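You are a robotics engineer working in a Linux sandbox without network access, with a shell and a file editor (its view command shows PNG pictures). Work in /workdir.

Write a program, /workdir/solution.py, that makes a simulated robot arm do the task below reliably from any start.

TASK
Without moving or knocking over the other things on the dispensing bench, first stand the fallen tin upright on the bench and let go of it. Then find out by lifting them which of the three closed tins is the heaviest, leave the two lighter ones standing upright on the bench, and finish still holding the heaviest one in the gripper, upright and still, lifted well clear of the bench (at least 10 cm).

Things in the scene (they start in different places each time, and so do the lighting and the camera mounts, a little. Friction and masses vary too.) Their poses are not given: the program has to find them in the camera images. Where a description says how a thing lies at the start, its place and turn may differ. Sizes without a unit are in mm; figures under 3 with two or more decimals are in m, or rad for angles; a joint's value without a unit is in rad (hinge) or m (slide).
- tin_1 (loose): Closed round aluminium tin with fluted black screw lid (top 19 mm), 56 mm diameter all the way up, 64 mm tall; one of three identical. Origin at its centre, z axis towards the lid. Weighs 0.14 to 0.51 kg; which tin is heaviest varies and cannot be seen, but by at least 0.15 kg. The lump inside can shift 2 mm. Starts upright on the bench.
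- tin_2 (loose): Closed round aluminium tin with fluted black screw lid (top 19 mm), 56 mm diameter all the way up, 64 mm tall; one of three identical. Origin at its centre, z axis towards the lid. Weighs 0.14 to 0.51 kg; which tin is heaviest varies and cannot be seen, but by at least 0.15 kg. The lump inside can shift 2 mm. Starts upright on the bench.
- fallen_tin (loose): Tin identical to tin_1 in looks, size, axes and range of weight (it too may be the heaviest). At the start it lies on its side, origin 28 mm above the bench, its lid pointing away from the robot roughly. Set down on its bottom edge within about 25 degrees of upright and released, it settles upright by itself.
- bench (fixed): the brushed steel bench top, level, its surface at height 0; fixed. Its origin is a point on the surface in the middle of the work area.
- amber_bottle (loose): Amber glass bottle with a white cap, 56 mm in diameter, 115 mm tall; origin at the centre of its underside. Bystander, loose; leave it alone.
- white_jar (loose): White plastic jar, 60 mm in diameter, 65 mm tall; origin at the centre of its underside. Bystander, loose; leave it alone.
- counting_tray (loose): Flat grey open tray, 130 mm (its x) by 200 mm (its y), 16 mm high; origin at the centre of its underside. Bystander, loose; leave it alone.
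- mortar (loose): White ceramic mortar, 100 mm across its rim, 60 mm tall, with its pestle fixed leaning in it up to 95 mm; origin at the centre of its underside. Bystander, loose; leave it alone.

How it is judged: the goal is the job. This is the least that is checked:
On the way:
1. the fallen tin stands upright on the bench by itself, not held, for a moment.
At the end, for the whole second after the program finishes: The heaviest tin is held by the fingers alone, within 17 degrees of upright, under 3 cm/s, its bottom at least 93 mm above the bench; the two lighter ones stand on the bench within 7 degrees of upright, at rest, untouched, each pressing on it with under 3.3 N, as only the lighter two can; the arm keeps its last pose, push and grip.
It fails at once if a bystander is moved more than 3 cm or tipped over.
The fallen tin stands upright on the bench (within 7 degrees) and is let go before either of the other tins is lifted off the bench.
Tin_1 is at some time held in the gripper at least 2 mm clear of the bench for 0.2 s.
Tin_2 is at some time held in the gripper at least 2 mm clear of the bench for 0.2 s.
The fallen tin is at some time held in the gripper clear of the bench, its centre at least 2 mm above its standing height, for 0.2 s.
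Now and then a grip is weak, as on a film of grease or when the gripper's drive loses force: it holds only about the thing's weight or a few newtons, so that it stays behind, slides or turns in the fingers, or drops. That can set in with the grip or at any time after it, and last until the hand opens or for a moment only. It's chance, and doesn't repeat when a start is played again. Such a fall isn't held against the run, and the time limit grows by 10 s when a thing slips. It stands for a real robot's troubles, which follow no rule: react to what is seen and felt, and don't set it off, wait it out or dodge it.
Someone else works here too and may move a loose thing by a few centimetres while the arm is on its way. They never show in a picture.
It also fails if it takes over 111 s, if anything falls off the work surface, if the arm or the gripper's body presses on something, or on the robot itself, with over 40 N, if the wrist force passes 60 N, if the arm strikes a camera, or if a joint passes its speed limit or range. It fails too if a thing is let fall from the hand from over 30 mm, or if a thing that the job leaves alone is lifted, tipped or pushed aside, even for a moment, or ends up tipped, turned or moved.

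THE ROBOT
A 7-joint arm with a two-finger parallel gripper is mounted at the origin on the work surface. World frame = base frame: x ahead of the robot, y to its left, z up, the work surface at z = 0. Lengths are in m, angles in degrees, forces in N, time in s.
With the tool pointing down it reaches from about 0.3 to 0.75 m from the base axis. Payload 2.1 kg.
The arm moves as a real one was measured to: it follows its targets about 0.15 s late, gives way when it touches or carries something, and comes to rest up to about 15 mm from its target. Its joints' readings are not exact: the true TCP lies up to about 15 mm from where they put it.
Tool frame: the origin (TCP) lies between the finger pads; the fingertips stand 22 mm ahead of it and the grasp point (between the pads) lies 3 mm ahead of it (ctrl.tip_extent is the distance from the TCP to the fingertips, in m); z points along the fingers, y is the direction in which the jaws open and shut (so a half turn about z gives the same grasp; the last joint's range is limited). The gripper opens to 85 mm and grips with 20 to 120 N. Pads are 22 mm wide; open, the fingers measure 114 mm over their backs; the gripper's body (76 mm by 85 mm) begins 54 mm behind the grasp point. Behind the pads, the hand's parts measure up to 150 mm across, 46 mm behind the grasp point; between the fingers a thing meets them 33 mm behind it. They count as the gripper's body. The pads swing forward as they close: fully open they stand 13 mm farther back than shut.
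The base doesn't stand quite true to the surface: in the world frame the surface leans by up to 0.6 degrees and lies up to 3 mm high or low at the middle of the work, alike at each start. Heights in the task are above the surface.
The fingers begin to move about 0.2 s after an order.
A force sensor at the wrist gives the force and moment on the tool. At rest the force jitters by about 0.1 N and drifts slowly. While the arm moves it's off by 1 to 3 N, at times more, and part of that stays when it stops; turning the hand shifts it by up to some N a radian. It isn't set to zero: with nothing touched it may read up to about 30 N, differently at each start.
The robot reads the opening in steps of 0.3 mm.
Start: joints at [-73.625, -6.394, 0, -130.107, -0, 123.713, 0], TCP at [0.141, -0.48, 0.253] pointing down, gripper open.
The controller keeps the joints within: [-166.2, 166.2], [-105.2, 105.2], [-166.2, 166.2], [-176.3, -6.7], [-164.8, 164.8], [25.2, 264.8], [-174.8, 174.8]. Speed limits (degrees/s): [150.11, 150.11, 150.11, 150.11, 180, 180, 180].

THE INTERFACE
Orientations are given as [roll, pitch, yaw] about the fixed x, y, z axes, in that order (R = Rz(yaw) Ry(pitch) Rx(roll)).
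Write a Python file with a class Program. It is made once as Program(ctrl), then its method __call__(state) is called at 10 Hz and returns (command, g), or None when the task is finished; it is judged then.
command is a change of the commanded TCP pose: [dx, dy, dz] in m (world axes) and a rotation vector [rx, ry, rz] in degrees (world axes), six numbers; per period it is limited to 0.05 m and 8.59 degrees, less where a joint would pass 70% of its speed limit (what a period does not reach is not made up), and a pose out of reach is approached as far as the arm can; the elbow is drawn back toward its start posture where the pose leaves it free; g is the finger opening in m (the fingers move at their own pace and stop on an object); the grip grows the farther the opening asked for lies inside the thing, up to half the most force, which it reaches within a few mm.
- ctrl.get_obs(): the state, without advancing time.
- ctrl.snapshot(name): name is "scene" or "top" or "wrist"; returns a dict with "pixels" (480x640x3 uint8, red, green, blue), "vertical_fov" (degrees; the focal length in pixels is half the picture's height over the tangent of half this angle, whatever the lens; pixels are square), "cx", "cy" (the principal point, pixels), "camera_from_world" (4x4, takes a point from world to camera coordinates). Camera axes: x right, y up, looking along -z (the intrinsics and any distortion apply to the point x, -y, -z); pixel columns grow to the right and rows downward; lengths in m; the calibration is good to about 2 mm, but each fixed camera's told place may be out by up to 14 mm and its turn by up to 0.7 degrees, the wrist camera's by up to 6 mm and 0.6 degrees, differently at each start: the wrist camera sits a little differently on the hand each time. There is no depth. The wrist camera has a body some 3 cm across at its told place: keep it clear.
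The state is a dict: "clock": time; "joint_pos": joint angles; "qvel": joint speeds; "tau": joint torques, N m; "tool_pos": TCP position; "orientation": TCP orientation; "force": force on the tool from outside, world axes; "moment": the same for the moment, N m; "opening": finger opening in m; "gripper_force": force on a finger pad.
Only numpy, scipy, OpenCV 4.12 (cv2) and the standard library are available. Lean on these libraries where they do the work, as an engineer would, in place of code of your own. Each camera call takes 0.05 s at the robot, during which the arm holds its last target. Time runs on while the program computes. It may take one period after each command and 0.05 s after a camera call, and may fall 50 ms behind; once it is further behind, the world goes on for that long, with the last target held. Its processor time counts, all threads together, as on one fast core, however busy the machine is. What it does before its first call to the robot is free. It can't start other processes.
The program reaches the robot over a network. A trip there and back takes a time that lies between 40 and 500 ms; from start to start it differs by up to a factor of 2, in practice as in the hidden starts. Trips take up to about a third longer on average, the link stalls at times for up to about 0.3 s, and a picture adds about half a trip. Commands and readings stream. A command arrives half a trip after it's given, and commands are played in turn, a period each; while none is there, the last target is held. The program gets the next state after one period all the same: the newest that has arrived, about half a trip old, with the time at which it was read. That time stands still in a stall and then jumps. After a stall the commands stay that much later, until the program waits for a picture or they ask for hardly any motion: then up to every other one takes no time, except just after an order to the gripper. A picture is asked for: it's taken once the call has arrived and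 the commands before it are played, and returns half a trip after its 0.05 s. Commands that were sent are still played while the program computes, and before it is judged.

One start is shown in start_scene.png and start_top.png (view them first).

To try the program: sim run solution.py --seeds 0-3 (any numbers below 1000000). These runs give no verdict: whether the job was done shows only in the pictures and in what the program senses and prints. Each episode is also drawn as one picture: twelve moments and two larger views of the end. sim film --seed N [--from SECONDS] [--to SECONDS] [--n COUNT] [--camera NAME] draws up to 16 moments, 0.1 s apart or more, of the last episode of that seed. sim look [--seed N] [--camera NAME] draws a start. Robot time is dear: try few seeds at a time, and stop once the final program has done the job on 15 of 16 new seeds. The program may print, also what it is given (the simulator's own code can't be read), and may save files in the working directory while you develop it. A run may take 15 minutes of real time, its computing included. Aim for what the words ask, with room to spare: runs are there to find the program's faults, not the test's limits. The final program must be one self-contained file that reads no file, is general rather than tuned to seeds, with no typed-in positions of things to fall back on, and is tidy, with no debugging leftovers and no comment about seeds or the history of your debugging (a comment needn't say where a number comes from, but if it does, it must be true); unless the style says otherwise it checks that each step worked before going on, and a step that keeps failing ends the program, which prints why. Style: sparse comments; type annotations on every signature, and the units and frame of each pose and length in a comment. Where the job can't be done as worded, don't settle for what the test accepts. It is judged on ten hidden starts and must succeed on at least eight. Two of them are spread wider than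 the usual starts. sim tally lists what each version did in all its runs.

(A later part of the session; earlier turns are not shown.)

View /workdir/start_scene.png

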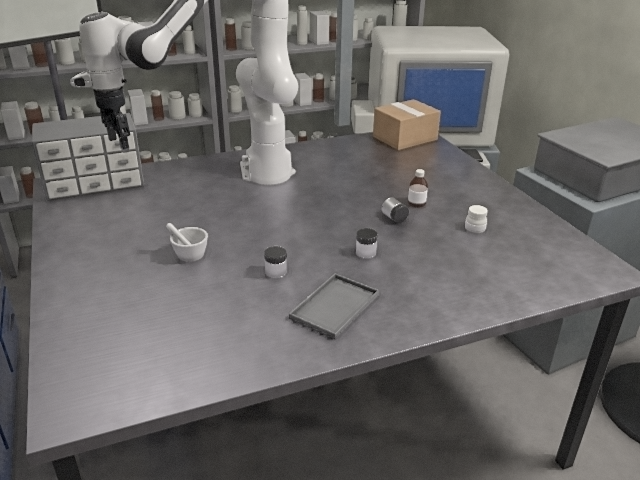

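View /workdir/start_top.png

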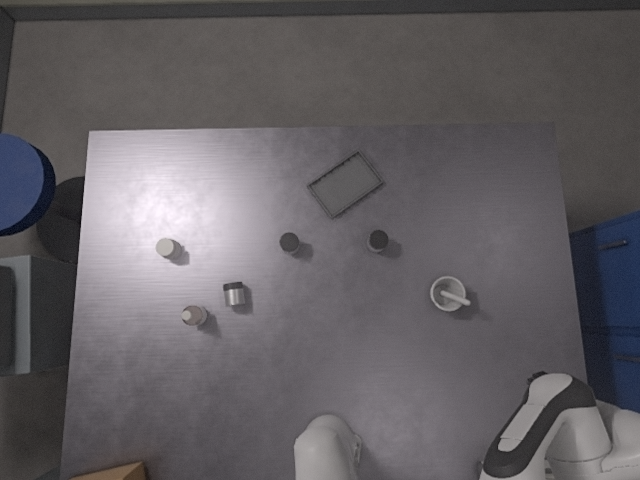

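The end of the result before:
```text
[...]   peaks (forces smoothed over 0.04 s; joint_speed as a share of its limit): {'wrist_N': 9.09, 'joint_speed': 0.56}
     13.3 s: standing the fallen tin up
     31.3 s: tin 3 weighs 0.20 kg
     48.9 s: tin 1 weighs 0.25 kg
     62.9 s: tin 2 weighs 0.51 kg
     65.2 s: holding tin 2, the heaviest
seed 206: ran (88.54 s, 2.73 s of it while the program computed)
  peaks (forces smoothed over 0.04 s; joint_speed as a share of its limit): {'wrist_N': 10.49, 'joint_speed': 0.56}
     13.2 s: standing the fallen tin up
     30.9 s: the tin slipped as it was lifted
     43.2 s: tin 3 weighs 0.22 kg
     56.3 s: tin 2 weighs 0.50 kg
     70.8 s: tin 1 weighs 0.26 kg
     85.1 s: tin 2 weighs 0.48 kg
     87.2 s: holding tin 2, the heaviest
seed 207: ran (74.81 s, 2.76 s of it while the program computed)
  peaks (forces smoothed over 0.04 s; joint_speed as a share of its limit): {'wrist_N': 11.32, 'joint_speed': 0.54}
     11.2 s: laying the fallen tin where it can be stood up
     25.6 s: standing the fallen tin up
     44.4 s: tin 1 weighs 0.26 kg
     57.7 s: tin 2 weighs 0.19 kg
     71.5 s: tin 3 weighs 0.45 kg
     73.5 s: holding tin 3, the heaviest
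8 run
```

```bash
cd /workdir && ls; cat tv3.py; cat tv.py; sed -n 1,480p solution.py
```

```text
all.log
before_tidy.py
build.sh
d
dbg_tail.py
dev.py
fin1.log
full.py
go.sh
grab.log
grab.py
ik.py
k.py
last.log
lg.py
lost.py
m.png
m2.png
m3.png
mc.py
mc2.py
o.txt
p1_vision.py
p2_plan.py
p3_task.py
pe.py
pics
prev_full.py
probe.py
sh.py
solution.py
start_scene.png
start_top.png
tf.py
tg.py
th.py
tp.py
tv.py
tv2.py
tv3.py
tw.py
import solution as full,full as prev_full,pickle,numpy as np,time
for s in [*range(24),*range(100,132)]:
    d=pickle.load(open(f'd/s{s}.pkl','rb'));R=[]
    for m,f in((prev_full,True),(full,True),(full,False)):
        t0=time.process_time();R.append(m.survey(m.View(d['top'],1.),m.View(d['scene'],1.),f))
    for k in (1,2):
        e=max(min([np.linalg.norm(t.position-o.position)+.03*np.linalg.norm((t.frame-o.frame)[:3,2]) for t in R[0] if t.kind==o.kind]) for o in R[k])
        if e>.003 or len(R[k])!=7: print(s,k,round(e,3),[(t.kind,t.upright,t.position[:2].round(2).tolist()) for t in R[k]])
print(time.process_time()-t0)
from p1_vision import *
import pickle,time,sys
def draw(v,things,k):
    im=cv2.resize(v.colour[...,::-1],None,fx=k,fy=k,interpolation=cv2.INTER_CUBIC)
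    for t in things:
        for m in [t.kind]:
            p,n,s=v.outline(MODELS[m],t.frame)
            for q,ss in zip((v.project(transform(t.frame,p))+.5)*k-.5,s): cv2.circle(im,tuple(int(round(x)) for x in q),1,dict(tin=(0,255,0),jar=(255,0,0),bottle=(0,0,255)).get(m,(0,255,255)),-1)
    return im
if __name__=='__main__':
  ims=[]
  for s in range(24):
    d=pickle.load(open(f'd/s{s}.pkl','rb'));t0=time.process_time();v=View(d['top'],1.0);th=survey(v,View(d['scene'],1.0))
    rest=[(round(sc,2),t.kind) for sc,t in sorted(v.found,key=lambda e:-e[0]) if not any(np.linalg.norm((t.position-o.position)[:2])<(.03 if t.kind==o.kind and t.upright==o.upright else 0) for o in th)][:3]
    print(s,round(time.process_time()-t0,2),[(t.kind[:3]+('' if t.upright else 'L'),round(t.score,2)) for t in th if hasattr(t,'score')],[round(t.pscore,2) for t in th if t.kind=='mortar'],rest)
    ims.append(draw(v,th,2)[280:680,240:1040])
  cv2.imwrite('m.png',np.vstack([np.hstack(ims[i:i+3]) for i in range(0,12,3)]))
  cv2.imwrite('m2.png',np.vstack([np.hstack(ims[i:i+3]) for i in range(12,24,3)]))
"""Stand the fallen tin up, weigh the three tins and finish holding the heaviest.

Lengths are in m, angles in rad, forces in N, times in s. A pose is a 4x4 matrix, in the world
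frame unless its comment says otherwise. Tool frame: z along the fingers, y across the jaws.
"""
from collections import Counter
from collections.abc import Generator, Sequence
from dataclasses import dataclass, field
from functools import cache
from itertools import pairwise, product
from typing import Any

import cv2
import numpy as np
from scipy.optimize import least_squares, linear_sum_assignment
from scipy.spatial.transform import Rotation

Array = np.ndarray
Steps = Generator[tuple[Array, float], None, Any]

X, Y, Z = np.eye(3)
PERIOD = 0.1  # s
TIN_RADIUS, TIN_HALF = 0.028, 0.032  # m
HEAVY = 3.3  # N, only the heaviest tin weighs more
OPEN, SQUEEZE = 0.085, 0.036  # m, finger openings


def pose(rotation: Array, position: Sequence[float] | Array) -> Array:
    matrix = np.eye(4)
    matrix[:3, :3], matrix[:3, 3] = rotation, position
    return matrix


def turn(vector: Array) -> Array:
    return Rotation.from_rotvec(vector).as_matrix()


def shifted(frame: Array, offset: Array) -> Array:
    return pose(frame[:3, :3], frame[:3, 3] + offset)


def transform(frame: Array, points: Array) -> Array:
    return points @ frame[:3, :3].T + frame[:3, 3]


def difference(start: Array, end: Array) -> Array:
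    """Translation (m) and rotation vector (rad) from start to end, in world axes."""
    return np.r_[end[:3, 3] - start[:3, 3], Rotation.from_matrix(end[:3, :3] @ start[:3, :3].T).as_rotvec()]


def moved(frame: Array, change: Array) -> Array:
    return pose(turn(change[3:]) @ frame[:3, :3], frame[:3, 3] + change[:3])


def lying(heading: float) -> Array:
    """Rotation of a tin on its side whose lid points along the heading (rad from world x)."""
    return turn(Z * heading) @ turn(Y * np.pi / 2)


def heading_of(vector: Array) -> float:
    return float(np.arctan2(vector[1], vector[0]))


# ---- Edge models. A row: point (m, thing's frame), tangent, the two faces' normals, kind. ----

RIM, DARK_RIM, SIDE, DARK_SIDE, SEAM, CREASE = range(6)


def edges(points: Array, tangents: Array, first: Array, second: Array, kind: int) -> Array:
    return np.c_[np.hstack(np.broadcast_arrays(points, tangents, first, second)), np.full(len(points), kind)]


def spokes(count: int, phase: float = 0.0) -> Array:
    angles = (np.arange(count) + phase) * 2 * np.pi / count
    return np.c_[np.cos(angles), np.sin(angles), np.zeros(count)]


def ring(radius: float, height: float, cap: Array, kind: int, count: int = 36) -> Array:
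    out = spokes(count)
    return edges(radius * out + height * Z, np.cross(Z, out), out, cap, kind)


def wall(radius: float, heights: Array, kind: int) -> Array:
    out = spokes(36)
    return np.vstack([edges(radius * out + h * Z, Z, spokes(36, -0.5), spokes(36, 0.5), kind) for h in heights])


def line(start: Array, end: Array, out: Array, count: int, kind: int = RIM) -> Array:
    return edges(np.linspace(start, end, count), (end - start) / np.linalg.norm(end - start), out, Z, kind)


def tray_edges() -> Array:
    corners = np.array([[1, 1, 0], [-1, 1, 0], [-1, -1, 0], [1, -1, 0]]) * [0.064, 0.099, 0] + 0.016 * Z
    return np.vstack([line(a, b, Z, 10) for a, b in zip(corners, np.roll(corners, 1, axis=0))])


def pad_edges() -> Array:
    """Outline of the open pads as the wrist camera sees it, in the tool frame."""
    rows = []
    for side in (-1, 1):
        tip = np.array([0, side * 0.0435, 0.008])
        rows += [line(tip - 0.007 * X, tip + 0.007 * X, -side * Y, 8),
                 line(tip + 0.0103 * X - 0.005 * Z, tip + 0.0103 * X - (0.017 - 0.004 * side) * Z, X, 6),
                 line(tip - 0.0103 * X + side * 0.002 * Y, tip - 0.0103 * X + side * 0.005 * Y, -X, 5)]
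    rows = np.vstack(rows)
    rows[:, 9:12], rows[:, 12] = 0, DARK_RIM
    return rows


def pestle_edges() -> Array:
    """The shaft, which leans towards the mortar's x axis."""
    rows = wall(0.0055, np.linspace(-0.045, 0, 10), SIDE)
    rows[:, :12] = (rows[:, :12].reshape(-1, 3) @ turn(Y * np.radians(42)).T).reshape(-1, 12)
    rows[:, :3] += [0.04, 0, 0.08]
    return rows


MODELS = {  # radii and heights in m, in each thing's own frame
    "tin": np.vstack([ring(TIN_RADIUS, TIN_HALF, Z, DARK_RIM), wall(0.0284, np.linspace(0.015, 0.029, 8), DARK_SIDE),
                      ring(0.0277, 0.012, -Z, SEAM), wall(0.0275, np.linspace(-0.028, 0.009, 6), SIDE),
                      ring(0.0272, -TIN_HALF, -Z, RIM, 18)]),
    "jar": np.vstack([ring(0.0255, 0.065, Z, RIM), ring(0.03, 0.004, -Z, RIM, 24),
                      wall(0.03, np.linspace(0.008, 0.034, 3), SIDE)]),
    "bottle": np.vstack([ring(0.0125, 0.115, Z, RIM, 16), ring(0.028, 0.052, Z, RIM, 24),
                         ring(0.028, 0.006, -Z, RIM, 24), wall(0.028, np.linspace(0.01, 0.065, 5), SIDE)]),
    "mortar": np.vstack([ring(0.05, 0.06, Z, RIM), ring(0.043, 0.06, Z, RIM, 24)]),
    "tray": tray_edges(),
    "pestle": pestle_edges(),
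}
HELD_TIN = np.vstack([MODELS["tin"], ring(TIN_RADIUS, TIN_HALF, Z, CREASE), ring(0.0277, 0.012, -Z, SEAM, 90)])


class View:
    """A picture with its camera; finds edge models in it."""

    def __init__(self, shot: dict, blur: float, mount: Array | None = None) -> None:
        """mount (m, camera axes) is added to the camera's told place."""
        self.colour = shot["pixels"]
        focal = self.colour.shape[0] / 2 / np.tan(np.radians(shot["vertical_fov"]) / 2)
        extrinsic = np.array(shot["camera_from_world"], float)
        if mount is not None:
            extrinsic[:3, 3] -= mount
        self.camera = np.linalg.inv(extrinsic)  # camera's pose
        self.eye = self.camera[:3, 3]
        self.matrix = np.array([[focal, 0, -shot["cx"]], [0, -focal, -shot["cy"]], [0, 0, -1]]) @ extrinsic[:3]
        self.grey = cv2.cvtColor(self.colour, cv2.COLOR_RGB2GRAY).astype(np.float32)
        self.hidden = np.zeros(self.grey.shape, np.uint8)
        cv2.rectangle(self.hidden, (0, 0), (self.grey.shape[1] - 1, self.grey.shape[0] - 1), 1, 3)
        self.sharp = self._gradient(0.8)
        soft = self._gradient(blur) * blur
        self.direction = soft / (np.linalg.norm(soft, axis=2, keepdims=True) + 0.025)

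    def _gradient(self, blur: float) -> Array:
        smooth = cv2.GaussianBlur(np.log(self.grey + 20), (0, 0), blur)
        return np.dstack([cv2.Sobel(smooth, cv2.CV_32F, dx, 1 - dx, scale=1 / 8) for dx in (1, 0)])

    def project(self, points: Array) -> Array:
        scaled = points @ self.matrix[:, :3].T + self.matrix[:, 3]
        return scaled[..., :2] / np.maximum(scaled[..., 2:], 1e-3)

    def hide(self, points: Array) -> None:
        """Ignore the part of the picture that the points' convex hull covers."""
        hull = cv2.convexHull(self.project(points).clip(-5000, 5000).astype(np.int32))
        cv2.fillConvexPoly(self.hidden, hull, 1)
        self.direction[self.hidden > 0] = 0

    def sample(self, image: Array, pixels: Array, mode: int = cv2.INTER_LINEAR) -> Array:
        return cv2.remap(image, pixels.astype(np.float32), None, mode, borderMode=cv2.BORDER_REPLICATE)

    def outline(self, model: Array, frame: Array) -> tuple[Array, Array, Array]:
        """Visible edge points (thing's frame), their picture normals, and which go dark to light."""
        sight = transform(np.linalg.inv(frame), self.eye) - model[:, :3]
        first, second = (np.sum(sight * model[:, i:i + 3], axis=1) > 0 for i in (6, 9))
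        kind = model[:, 12]
        border = (first != second) | ~model[:, 9:12].any(axis=1)
        visible = np.select([kind == SEAM, kind == RIM, kind == CREASE], [first, first | second, first & second], border)
        model, kind = model[visible], kind[visible]
        plane = np.cross(model[:, 3:6], sight[visible])
        light = model[:, 9:12] + model[:, 6:9] * (kind != SEAM)[:, None]
        plane *= np.sign(np.sum(plane * light, axis=1))[:, None]
        normals = (plane @ frame[:3, :3].T @ self.camera[:3, :2]) * [1, -1]
        normals /= np.linalg.norm(normals, axis=1, keepdims=True) + 1e-12
        return model[:, :3], normals, (kind == DARK_RIM) | (kind == DARK_SIDE) | (kind == SEAM)

    def scores(self, model: Array, frame: Array, offsets: Array, count: int = 0) -> Array:
        """Agreement of the picture's edges with the model at each offset, per visible point or per count points."""
        points, normals, signed = self.outline(model, frame)
        base = (transform(frame, points) @ self.matrix[:, :3].T + self.matrix[:, 3]).astype(np.float32)
        shift = (offsets @ self.matrix[:, :3].T).astype(np.float32)
        u, v, w = (shift[:, i, None] + base[:, i] for i in range(3))
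        found = cv2.remap(self.direction, u / w, v / w, cv2.INTER_LINEAR)
        nx, ny = normals.T.astype(np.float32)
        along = found[..., 0] * nx + found[..., 1] * ny
        across = np.abs(found[..., 0] * ny - found[..., 1] * nx)
        return (np.where(signed, along, np.abs(along)) - 0.7 * across).sum(axis=1) / (count or len(points))

    def search(self, model: Array, frames: Sequence[Array], offsets: Array, count: int = 0) -> tuple[float, Array]:
        """Best score and pose, over all the offsets (m, world axes) of each pose."""
        table = np.array([self.scores(model, frame, offsets, count) for frame in frames])
        row, column = np.unravel_index(table.argmax(), table.shape)
        return float(table[row, column]), shifted(frames[row], offsets[column])

    def probe(self, pixels: Array, normals: Array, signed: Array, span: int) -> tuple[Array, Array]:
        """Offset (pixels) and strength of the best edge along each normal; the strength is -1 where hidden."""
        steps = np.arange(-span, span + 0.1, 0.5)
        probes = pixels[:, None] + steps[:, None] * normals[:, None]
        slope = np.sum(self.sample(self.sharp, probes) * normals[:, None], axis=2)
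        slope = np.where(signed[:, None], slope, np.abs(slope)) * np.exp(-0.5 * (steps / span) ** 2)
        hidden = self.sample(self.hidden, probes, cv2.INTER_NEAREST).any(axis=1)
        return steps[slope.argmax(axis=1)], np.where(hidden, -1, slope.max(axis=1).clip(0))

    def refine(self, model: Array, frame: Array, freedom: Array, spans: Sequence[int]) -> tuple[float, Array]:
        """Fit the pose to the edges; returns the share of unhidden edge points that fit, and the pose.

        freedom: a row per way the pose may be off, by its usual amount (m, rad, world axes).
        spans: search widths in pixels.
        """
        change, share = np.zeros(len(freedom)), 0.0
        for span in spans:
            current = moved(frame, change @ freedom)
            points, normals, signed = self.outline(model, current)
            pixels = self.project(transform(current, points))
            offsets, strength = self.probe(pixels, normals, signed, span)
            good = strength > 0.012
            if good.sum() < 10:
                return 0.0, frame
            targets = (pixels + offsets[:, None] * normals)[good]
            weights = np.sqrt(np.minimum(strength[good] / 0.06, 1))

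            def misfit(x: Array) -> Array:
                seen = self.project(transform(moved(frame, x @ freedom), points[good]))
                return np.sum((seen - targets) * normals[good], axis=1)

            def residuals(x: Array) -> Array:
                return np.r_[misfit(x) * weights, x]

            change = least_squares(residuals, change, loss="cauchy", f_scale=0.5 + span / 5, max_nfev=6).x
            share = np.sum(np.abs(misfit(change)) < 1.6) / np.sum(strength >= 0)
        return float(share), moved(frame, change @ freedom)


def level_grid(reach: float, step: float) -> Array:
    """Level offsets (m, world axes) on a square grid."""
    ticks = np.arange(-round(reach / step), round(reach / step) + 1) * step
    return np.stack(np.meshgrid(ticks, ticks, [0.0]), axis=-1).reshape(-1, 3)


def swung(frame: Array, widest_degrees: float, step_degrees: float) -> list[Array]:
    """The pose turned about the vertical by a range of angles."""
    angles = np.radians(np.arange(-widest_degrees, widest_degrees + 1e-6, step_degrees))
    return [pose(turn(Z * a) @ frame[:3, :3], frame[:3, 3]) for a in angles]


def distance(a: Array, b: Array) -> float:
    """Level distance (m) between two points."""
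    return float(np.hypot(a[0] - b[0], a[1] - b[1]))


# ---- Things on the bench ----

BENCH_X, BENCH_Y = (0.22, 0.87), (-0.6, 0.61)  # m, world: the part of the bench that is searched


@dataclass(eq=False)
class Thing:
    kind: str
    frame: Array  # pose; a tin's origin is its centre, the others' the centre of their underside
    weights: list[float] = field(default_factory=list)  # N
    seems_heavy: bool = False
    seen_close: bool = False
    pestle_found: bool = False

    @property
    def position(self) -> Array:
        return self.frame[:3, 3]

    @property
    def upright(self) -> bool:
        return bool(self.frame[2, 2] > 0.9)


def colours(view: View, frame: Array, points: Array) -> Array:
    return view.sample(view.colour, view.project(transform(frame, points))[None])[0].astype(float)


def oddness(view: View, thing: Thing) -> float:
    """How badly (0 to 1) the shades seen from above suit the thing."""
    disc = np.vstack([0.008 * spokes(6), 0.017 * spokes(12)])
    if thing.kind == "bottle":
        patches = (colours(view, thing.frame, points) for points in (0.018 * spokes(12) + 0.052 * Z, 0.08 * spokes(12)))
        glass, bench = (np.median(np.log((rgb[:, 0] + 5) / (rgb[:, 1] + 5))) for rgb in patches)
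        return float(np.clip((0.09 - glass + bench) / 0.07, 0, 1))
    if thing.kind == "mortar":
        return float(np.clip((100 - np.median(colours(view, thing.frame, 0.047 * spokes(24) + 0.06 * Z))) / 30, 0, 1))
    if thing.kind == "jar":
        lid = colours(view, thing.frame, disc + 0.065 * Z).mean(axis=1)
        return float(np.clip(max((105 - lid.mean()) / 30, (lid.std() - 4) / 10), 0, 1))
    bench = np.median(colours(view, shifted(np.eye(4), thing.position * [1, 1, 0]), 0.065 * spokes(16)))
    if thing.upright:
        lid = colours(view, thing.frame, disc + TIN_HALF * Z).mean(axis=1)
        fault = (lid.std() - 4) / 8
    else:
        crest = TIN_RADIUS * spokes(36)[15:22]
        lid, body = (colours(view, thing.frame, crest + h * Z) for h in (0.022, -0.008))
        fault = (lid.mean() / (body.mean() + 1) - 0.65) / 0.25
    return float(np.clip(max(fault, (lid.mean() / (bench + 1) - 0.55) / 0.4), 0, 1))


def candidates(view: View) -> list[tuple[float, Thing]]:
    """The best match of every round kind of thing in each patch of the bench that shows edges."""
    tile, standing = 0.08, [np.eye(3)]
    busy = cv2.blur(np.linalg.norm(view.direction, axis=2), (17, 17))
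    cells = level_grid(tile / 2, 0.004)
    forms = [("tin", standing, TIN_HALF), ("jar", standing, 0.0), ("bottle", standing, 0.0), ("mortar", standing, 0.0)]
    sectors = np.radians(np.arange(-40, 320, 20)).reshape(3, 6)
    forms += [("tin", [lying(heading) for heading in sector], TIN_RADIUS) for sector in sectors]
    found = []
    for centre in np.array(list(product(np.arange(*BENCH_X, tile), np.arange(*BENCH_Y, tile), [0.0]))):
        offsets = cells[view.sample(busy, view.project(centre + cells + 0.04 * Z)[None])[0] > 0.25]
        for kind, rotations, height in forms if len(offsets) else []:
            score, frame = view.search(MODELS[kind], [pose(r, centre + height * Z) for r in rotations], offsets)
            if score > 0.22:
                frames = [frame] if len(rotations) == 1 else swung(frame, 10, 5)
                score, frame = view.search(MODELS[kind], frames, level_grid(0.0045, 0.0015))
                found.append((score, Thing(kind, frame)))
    return found


def best_set(rated: Sequence[tuple[float, Thing]], one_fallen: bool) -> list[Thing]:
    """The three tins and the round bystanders that together score highest without overlapping."""
    places = np.array([thing.position[:2] for _, thing in rated])
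    radii = np.array([0.045 if thing.kind == "mortar" else 0.025 for _, thing in rated])
    apart = np.linalg.norm(places[:, None] - places, axis=2) > radii[:, None] + radii
    roles = [("tin", up) for up in ((True, True, False) if one_fallen else (None,) * 3)]
    sets: dict[frozenset[int], float] = {frozenset(): 0.0}
    for kind, upright in roles + [("mortar", True), ("jar", True), ("bottle", True)]:
        suited = [i for i, (_, thing) in enumerate(rated) if thing.kind == kind and upright in (None, thing.upright)]
        grown = {chosen | {i}: total + rated[i][0] for chosen, total in sets.items()
                 for i in suited if apart[i, list(chosen)].all()}
        sets = dict(Counter(grown or sets).most_common(100))
    return [rated[i][1] for i in sorted(next(iter(sets)))]


def find_pestle(mortar: Thing, top: View, side: View, offset: Array) -> None:
    """Turn the mortar's pose to its pestle; offset (m, world) takes the top camera's places to the scene camera's."""
    _, from_side = side.search(MODELS["mortar"], [mortar.frame], offset + level_grid(0.015, 0.0015))
    play = level_grid(0.0025, 0.0025)
    scores = sum(np.array([view.scores(MODELS["pestle"], turned, play).max() for turned in swung(frame, 180, 5)])
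                 for view, frame in ((top, mortar.frame), (side, from_side)))
    mortar.frame, mortar.pestle_found = swung(mortar.frame, 180, 5)[scores.argmax()], bool(scores.max() > 0.95)


def survey(top: View, side: View, one_fallen: bool) -> list[Thing]:
    """Find the tins and the bystanders in the top camera's picture, with the scene camera's second opinion."""
    middle = pose(np.eye(3), [np.mean(BENCH_X), np.mean(BENCH_Y), 0])
    _, tray = top.search(MODELS["tray"], swung(middle, 88, 8), level_grid(0.38, 0.007))
    _, tray = top.search(MODELS["tray"], swung(tray, 6, 2), level_grid(0.008, 0.002))
    top.hide(transform(tray, MODELS["tray"][:, :3]))
    rated = [(score - 0.35 * oddness(top, thing), thing) for score, thing in candidates(top)]
    rated = sorted((entry for entry in rated if entry[0] > 0.15), key=lambda entry: -entry[0])
    if not rated:
        return []
    offsets = level_grid(0.075, 0.003)
    offset = offsets[np.argmax(sum(side.scores(MODELS[t.kind], t.frame, offsets) for _, t in rated[:8]))]
    offsets = offset + level_grid(0.012, 0.003)
    rated = [(score + 0.7 * side.search(MODELS[t.kind], [t.frame], offsets)[0], t) for score, t in rated]
    things = best_set(rated, one_fallen)
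    for thing in things:
        if thing.kind == "mortar":
            find_pestle(thing, top, side, offset)
    return things + [Thing("tray", tray)]


def fit_tin(view: View, frames: Sequence[Array], offsets: Array, play: float) -> tuple[float, Array]:
    """Quality (0 for no tin) and pose of the best fit; play (m) is how far it may stray from a coarse match."""
    _, frame = view.search(MODELS["tin"], frames, offsets)
    upright = frame[2, 2] > 0.9
    sight = (view.eye - frame[:3, 3]) / np.linalg.norm(view.eye - frame[:3, 3])
    nearby = np.vstack([level_grid(play / 2, play / 8) + depth * sight for depth in np.linspace(-play, play, 5)])
    _, frame = view.search(MODELS["tin"], [frame] if upright else swung(frame, 300 * play, 150 * play), nearby)
    share, frame = view.refine(MODELS["tin"], frame, play * np.diag([0.5, 0.5, 0.5, 1, 1, 8]), (6, 4, 3))
    score = view.scores(MODELS["tin"], frame, np.zeros((1, 3)))[0]
    frame = pose(np.eye(3) if upright else lying(heading_of(frame[:3, 2])), frame[:3, 3])
    lid = np.median(colours(view, frame, 0.02 * spokes(12) + 0.025 * Z))
    bench = np.median(colours(view, pose(np.eye(3), frame[:3, 3]), 0.04 * spokes(12) + 0.025 * Z))
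    on_bench = abs(frame[2, 3] - frames[0][2, 3]) < 0.028
    plausible = on_bench and share > 0.45 and share + score > 0.8 and lid < max(115, 0.8 * bench)
    return (share + score if plausible else 0.0), frame


def find_tin(view: View, tin: Thing, others: Sequence[Thing], doubt: float | None) -> Array | None:
    """The tin's pose in a wrist picture, or None.

    doubt (m) is how far off its known pose may be if nothing has disturbed it; None if it may lie any way round.
    """
    offsets = level_grid(0.05 if doubt else 0.09, 0.014 * np.linalg.norm(view.eye - tin.position))
    for other in others:
        if other.kind != "tray" and distance(other.position, tin.position) > 0.04:
            offsets = offsets[np.linalg.norm((tin.position + offsets - other.position)[:, :2], axis=1) > 0.04]
    if doubt:
        quality, frame = fit_tin(view, [tin.frame], level_grid(doubt, doubt / 4), doubt)
        fits = [(quality and quality + 0.3, frame),
                fit_tin(view, [tin.frame] if tin.upright else swung(tin.frame, 40, 8), offsets, 0.005)]
    else:
        floor = tin.position - Z * (TIN_HALF if tin.upright else TIN_RADIUS)
        fallen = swung(pose(lying(0), floor + TIN_RADIUS * Z), 180, 12)
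        groups = [[pose(np.eye(3), floor + TIN_HALF * Z)], fallen[:10], fallen[10:20], fallen[20:30]]
        fits = [fit_tin(view, frames, offsets, 0.012) for frames in groups]
    quality, frame = max(fits, key=lambda fit: fit[0])
    return frame if quality > (0 if doubt else 1) else None


def lid_unmoved(before: View, after: View, frame: Array) -> bool:
    """Whether the clear edges of the held tin's lid (its pose in the earlier picture) are on the same pixels."""
    points, normals, signed = before.outline(HELD_TIN, frame)
    pixels = before.project(transform(frame, points))
    (old, old_strength), (new, new_strength) = (view.probe(pixels, normals, signed, 6) for view in (before, after))
    clear = signed & (old_strength > 0.03) & (new_strength >= 0)
    same = (np.abs(new - old) <= 2) & (new_strength > 0.3 * old_strength)
    return bool(clear.sum() >= 10 and same[clear].mean() > 0.75)


def find_held(view: View, tool: Array, expected: Array, settling: bool) -> Array | None:
    """The held tin's pose in the tool frame, allowing for a slide or a turn between the pads.

    Little of it shows there, so the least change that explains the picture is preferred.
    """
    before, (across, jaws, ahead) = tool @ expected, tool[:3, :3].T
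    freedom = np.array([np.r_[0.002 * across, 0, 0, 0], np.r_[0.001 * jaws, 0, 0, 0], np.r_[0.001 * ahead, 0, 0, 0],
                        np.r_[0, 0, 0, 0.006 * jaws]])
    plane = level_grid(0.036, 0.0015)[:, :2] @ np.array([across, ahead])
    stages = [(0.0, [0], plane[np.linalg.norm(plane, axis=1) < (0.005 if settling else 0.001)])]
    if not settling:
        stages += [(0.02, [0], -np.outer(np.arange(0.002, 0.038, 0.001), Z)),
                   (0.07, range(-90, 91, 6), plane[plane[:, 2] < 0.006])]
    fits = []
    for handicap, degrees, offsets in stages:
        frames = [moved(before, np.r_[0, 0, 0, jaws * np.radians(a)]) for a in degrees]
        _, frame = view.search(HELD_TIN, frames, offsets, 90)
        share, frame = view.refine(HELD_TIN, frame, freedom, (6, 4))
        score = view.scores(HELD_TIN, frame, np.zeros((1, 3)), 90)[0]
        if share > 0.4:
            fits.append((score - handicap - 3 * np.linalg.norm((frame - before)[:3, 3]), share, frame))
        if handicap and any(value > 0.12 and part > 0.6 for value, part, _ in fits):
            break
    return np.linalg.inv(tool) @ max(fits, key=lambda fit: fit[0])[2] if fits else None


# ---- The hand and the arm. A stance is [x, y, z, yaw, tilt]: the TCP (m, world frame), the tool's
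# turn about the vertical, and the fingers' swing from straight down towards the yaw's direction. ----

JOINT_LOW = np.radians([-166.2, -105.2, -166.2, -176.3, -164.8, 25.2, -174.8])
JOINT_HIGH = np.radians([166.2, 105.2, 166.2, -6.7, 164.8, 264.8, 174.8])
JOINT_SPEED = 0.62 * np.radians([150, 150, 150, 150, 180, 180, 180])  # rad/s, the most that is planned for
LINKS = [pose(turn(X * np.radians(twist)), [a, 0, 0]) @ pose(np.eye(3), d * Z) for a, d, twist in  # m, m, degrees
         [(0, 0.333, 0), (0, 0, -90), (0, 0.316, 90), (0.0825, 0, 90), (-0.0825, 0.384, -90), (0, 0, 90), (0.088, 0, 90)]]
TOOL_LENGTH = 0.2584  # m, from the last joint's frame to the TCP
GRIP_DEPTH = 0.009  # m, a held tin's centre ahead of the TCP


def tool_pose(stance: Array) -> Array:
    cy, sy, ct, st = np.cos(stance[3]), np.sin(stance[3]), np.cos(stance[4]), np.sin(stance[4])
    return pose(np.array([[cy * ct, sy, cy * st], [sy * ct, -cy, sy * st], [st, 0, -ct]]), stance[:3])


def raised(stance: Array, height: float) -> Array:
    return stance + np.r_[0, 0, height, 0, 0]


def wrapped(angle: float) -> float:
    return (angle + np.pi) % (2 * np.pi) - np.pi


def stance_at(position: Array, yaw: float, tilt: float) -> Array:
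    """The stance, its yaw counted from the arm's own direction so that the last joint doesn't wind up."""
    return np.r_[position, heading_of(position) + wrapped(yaw - heading_of(position)), tilt]


def between(start: Array, end: Array, shares: Array) -> Array:
    """Stances along the way, sweeping around the base."""
```

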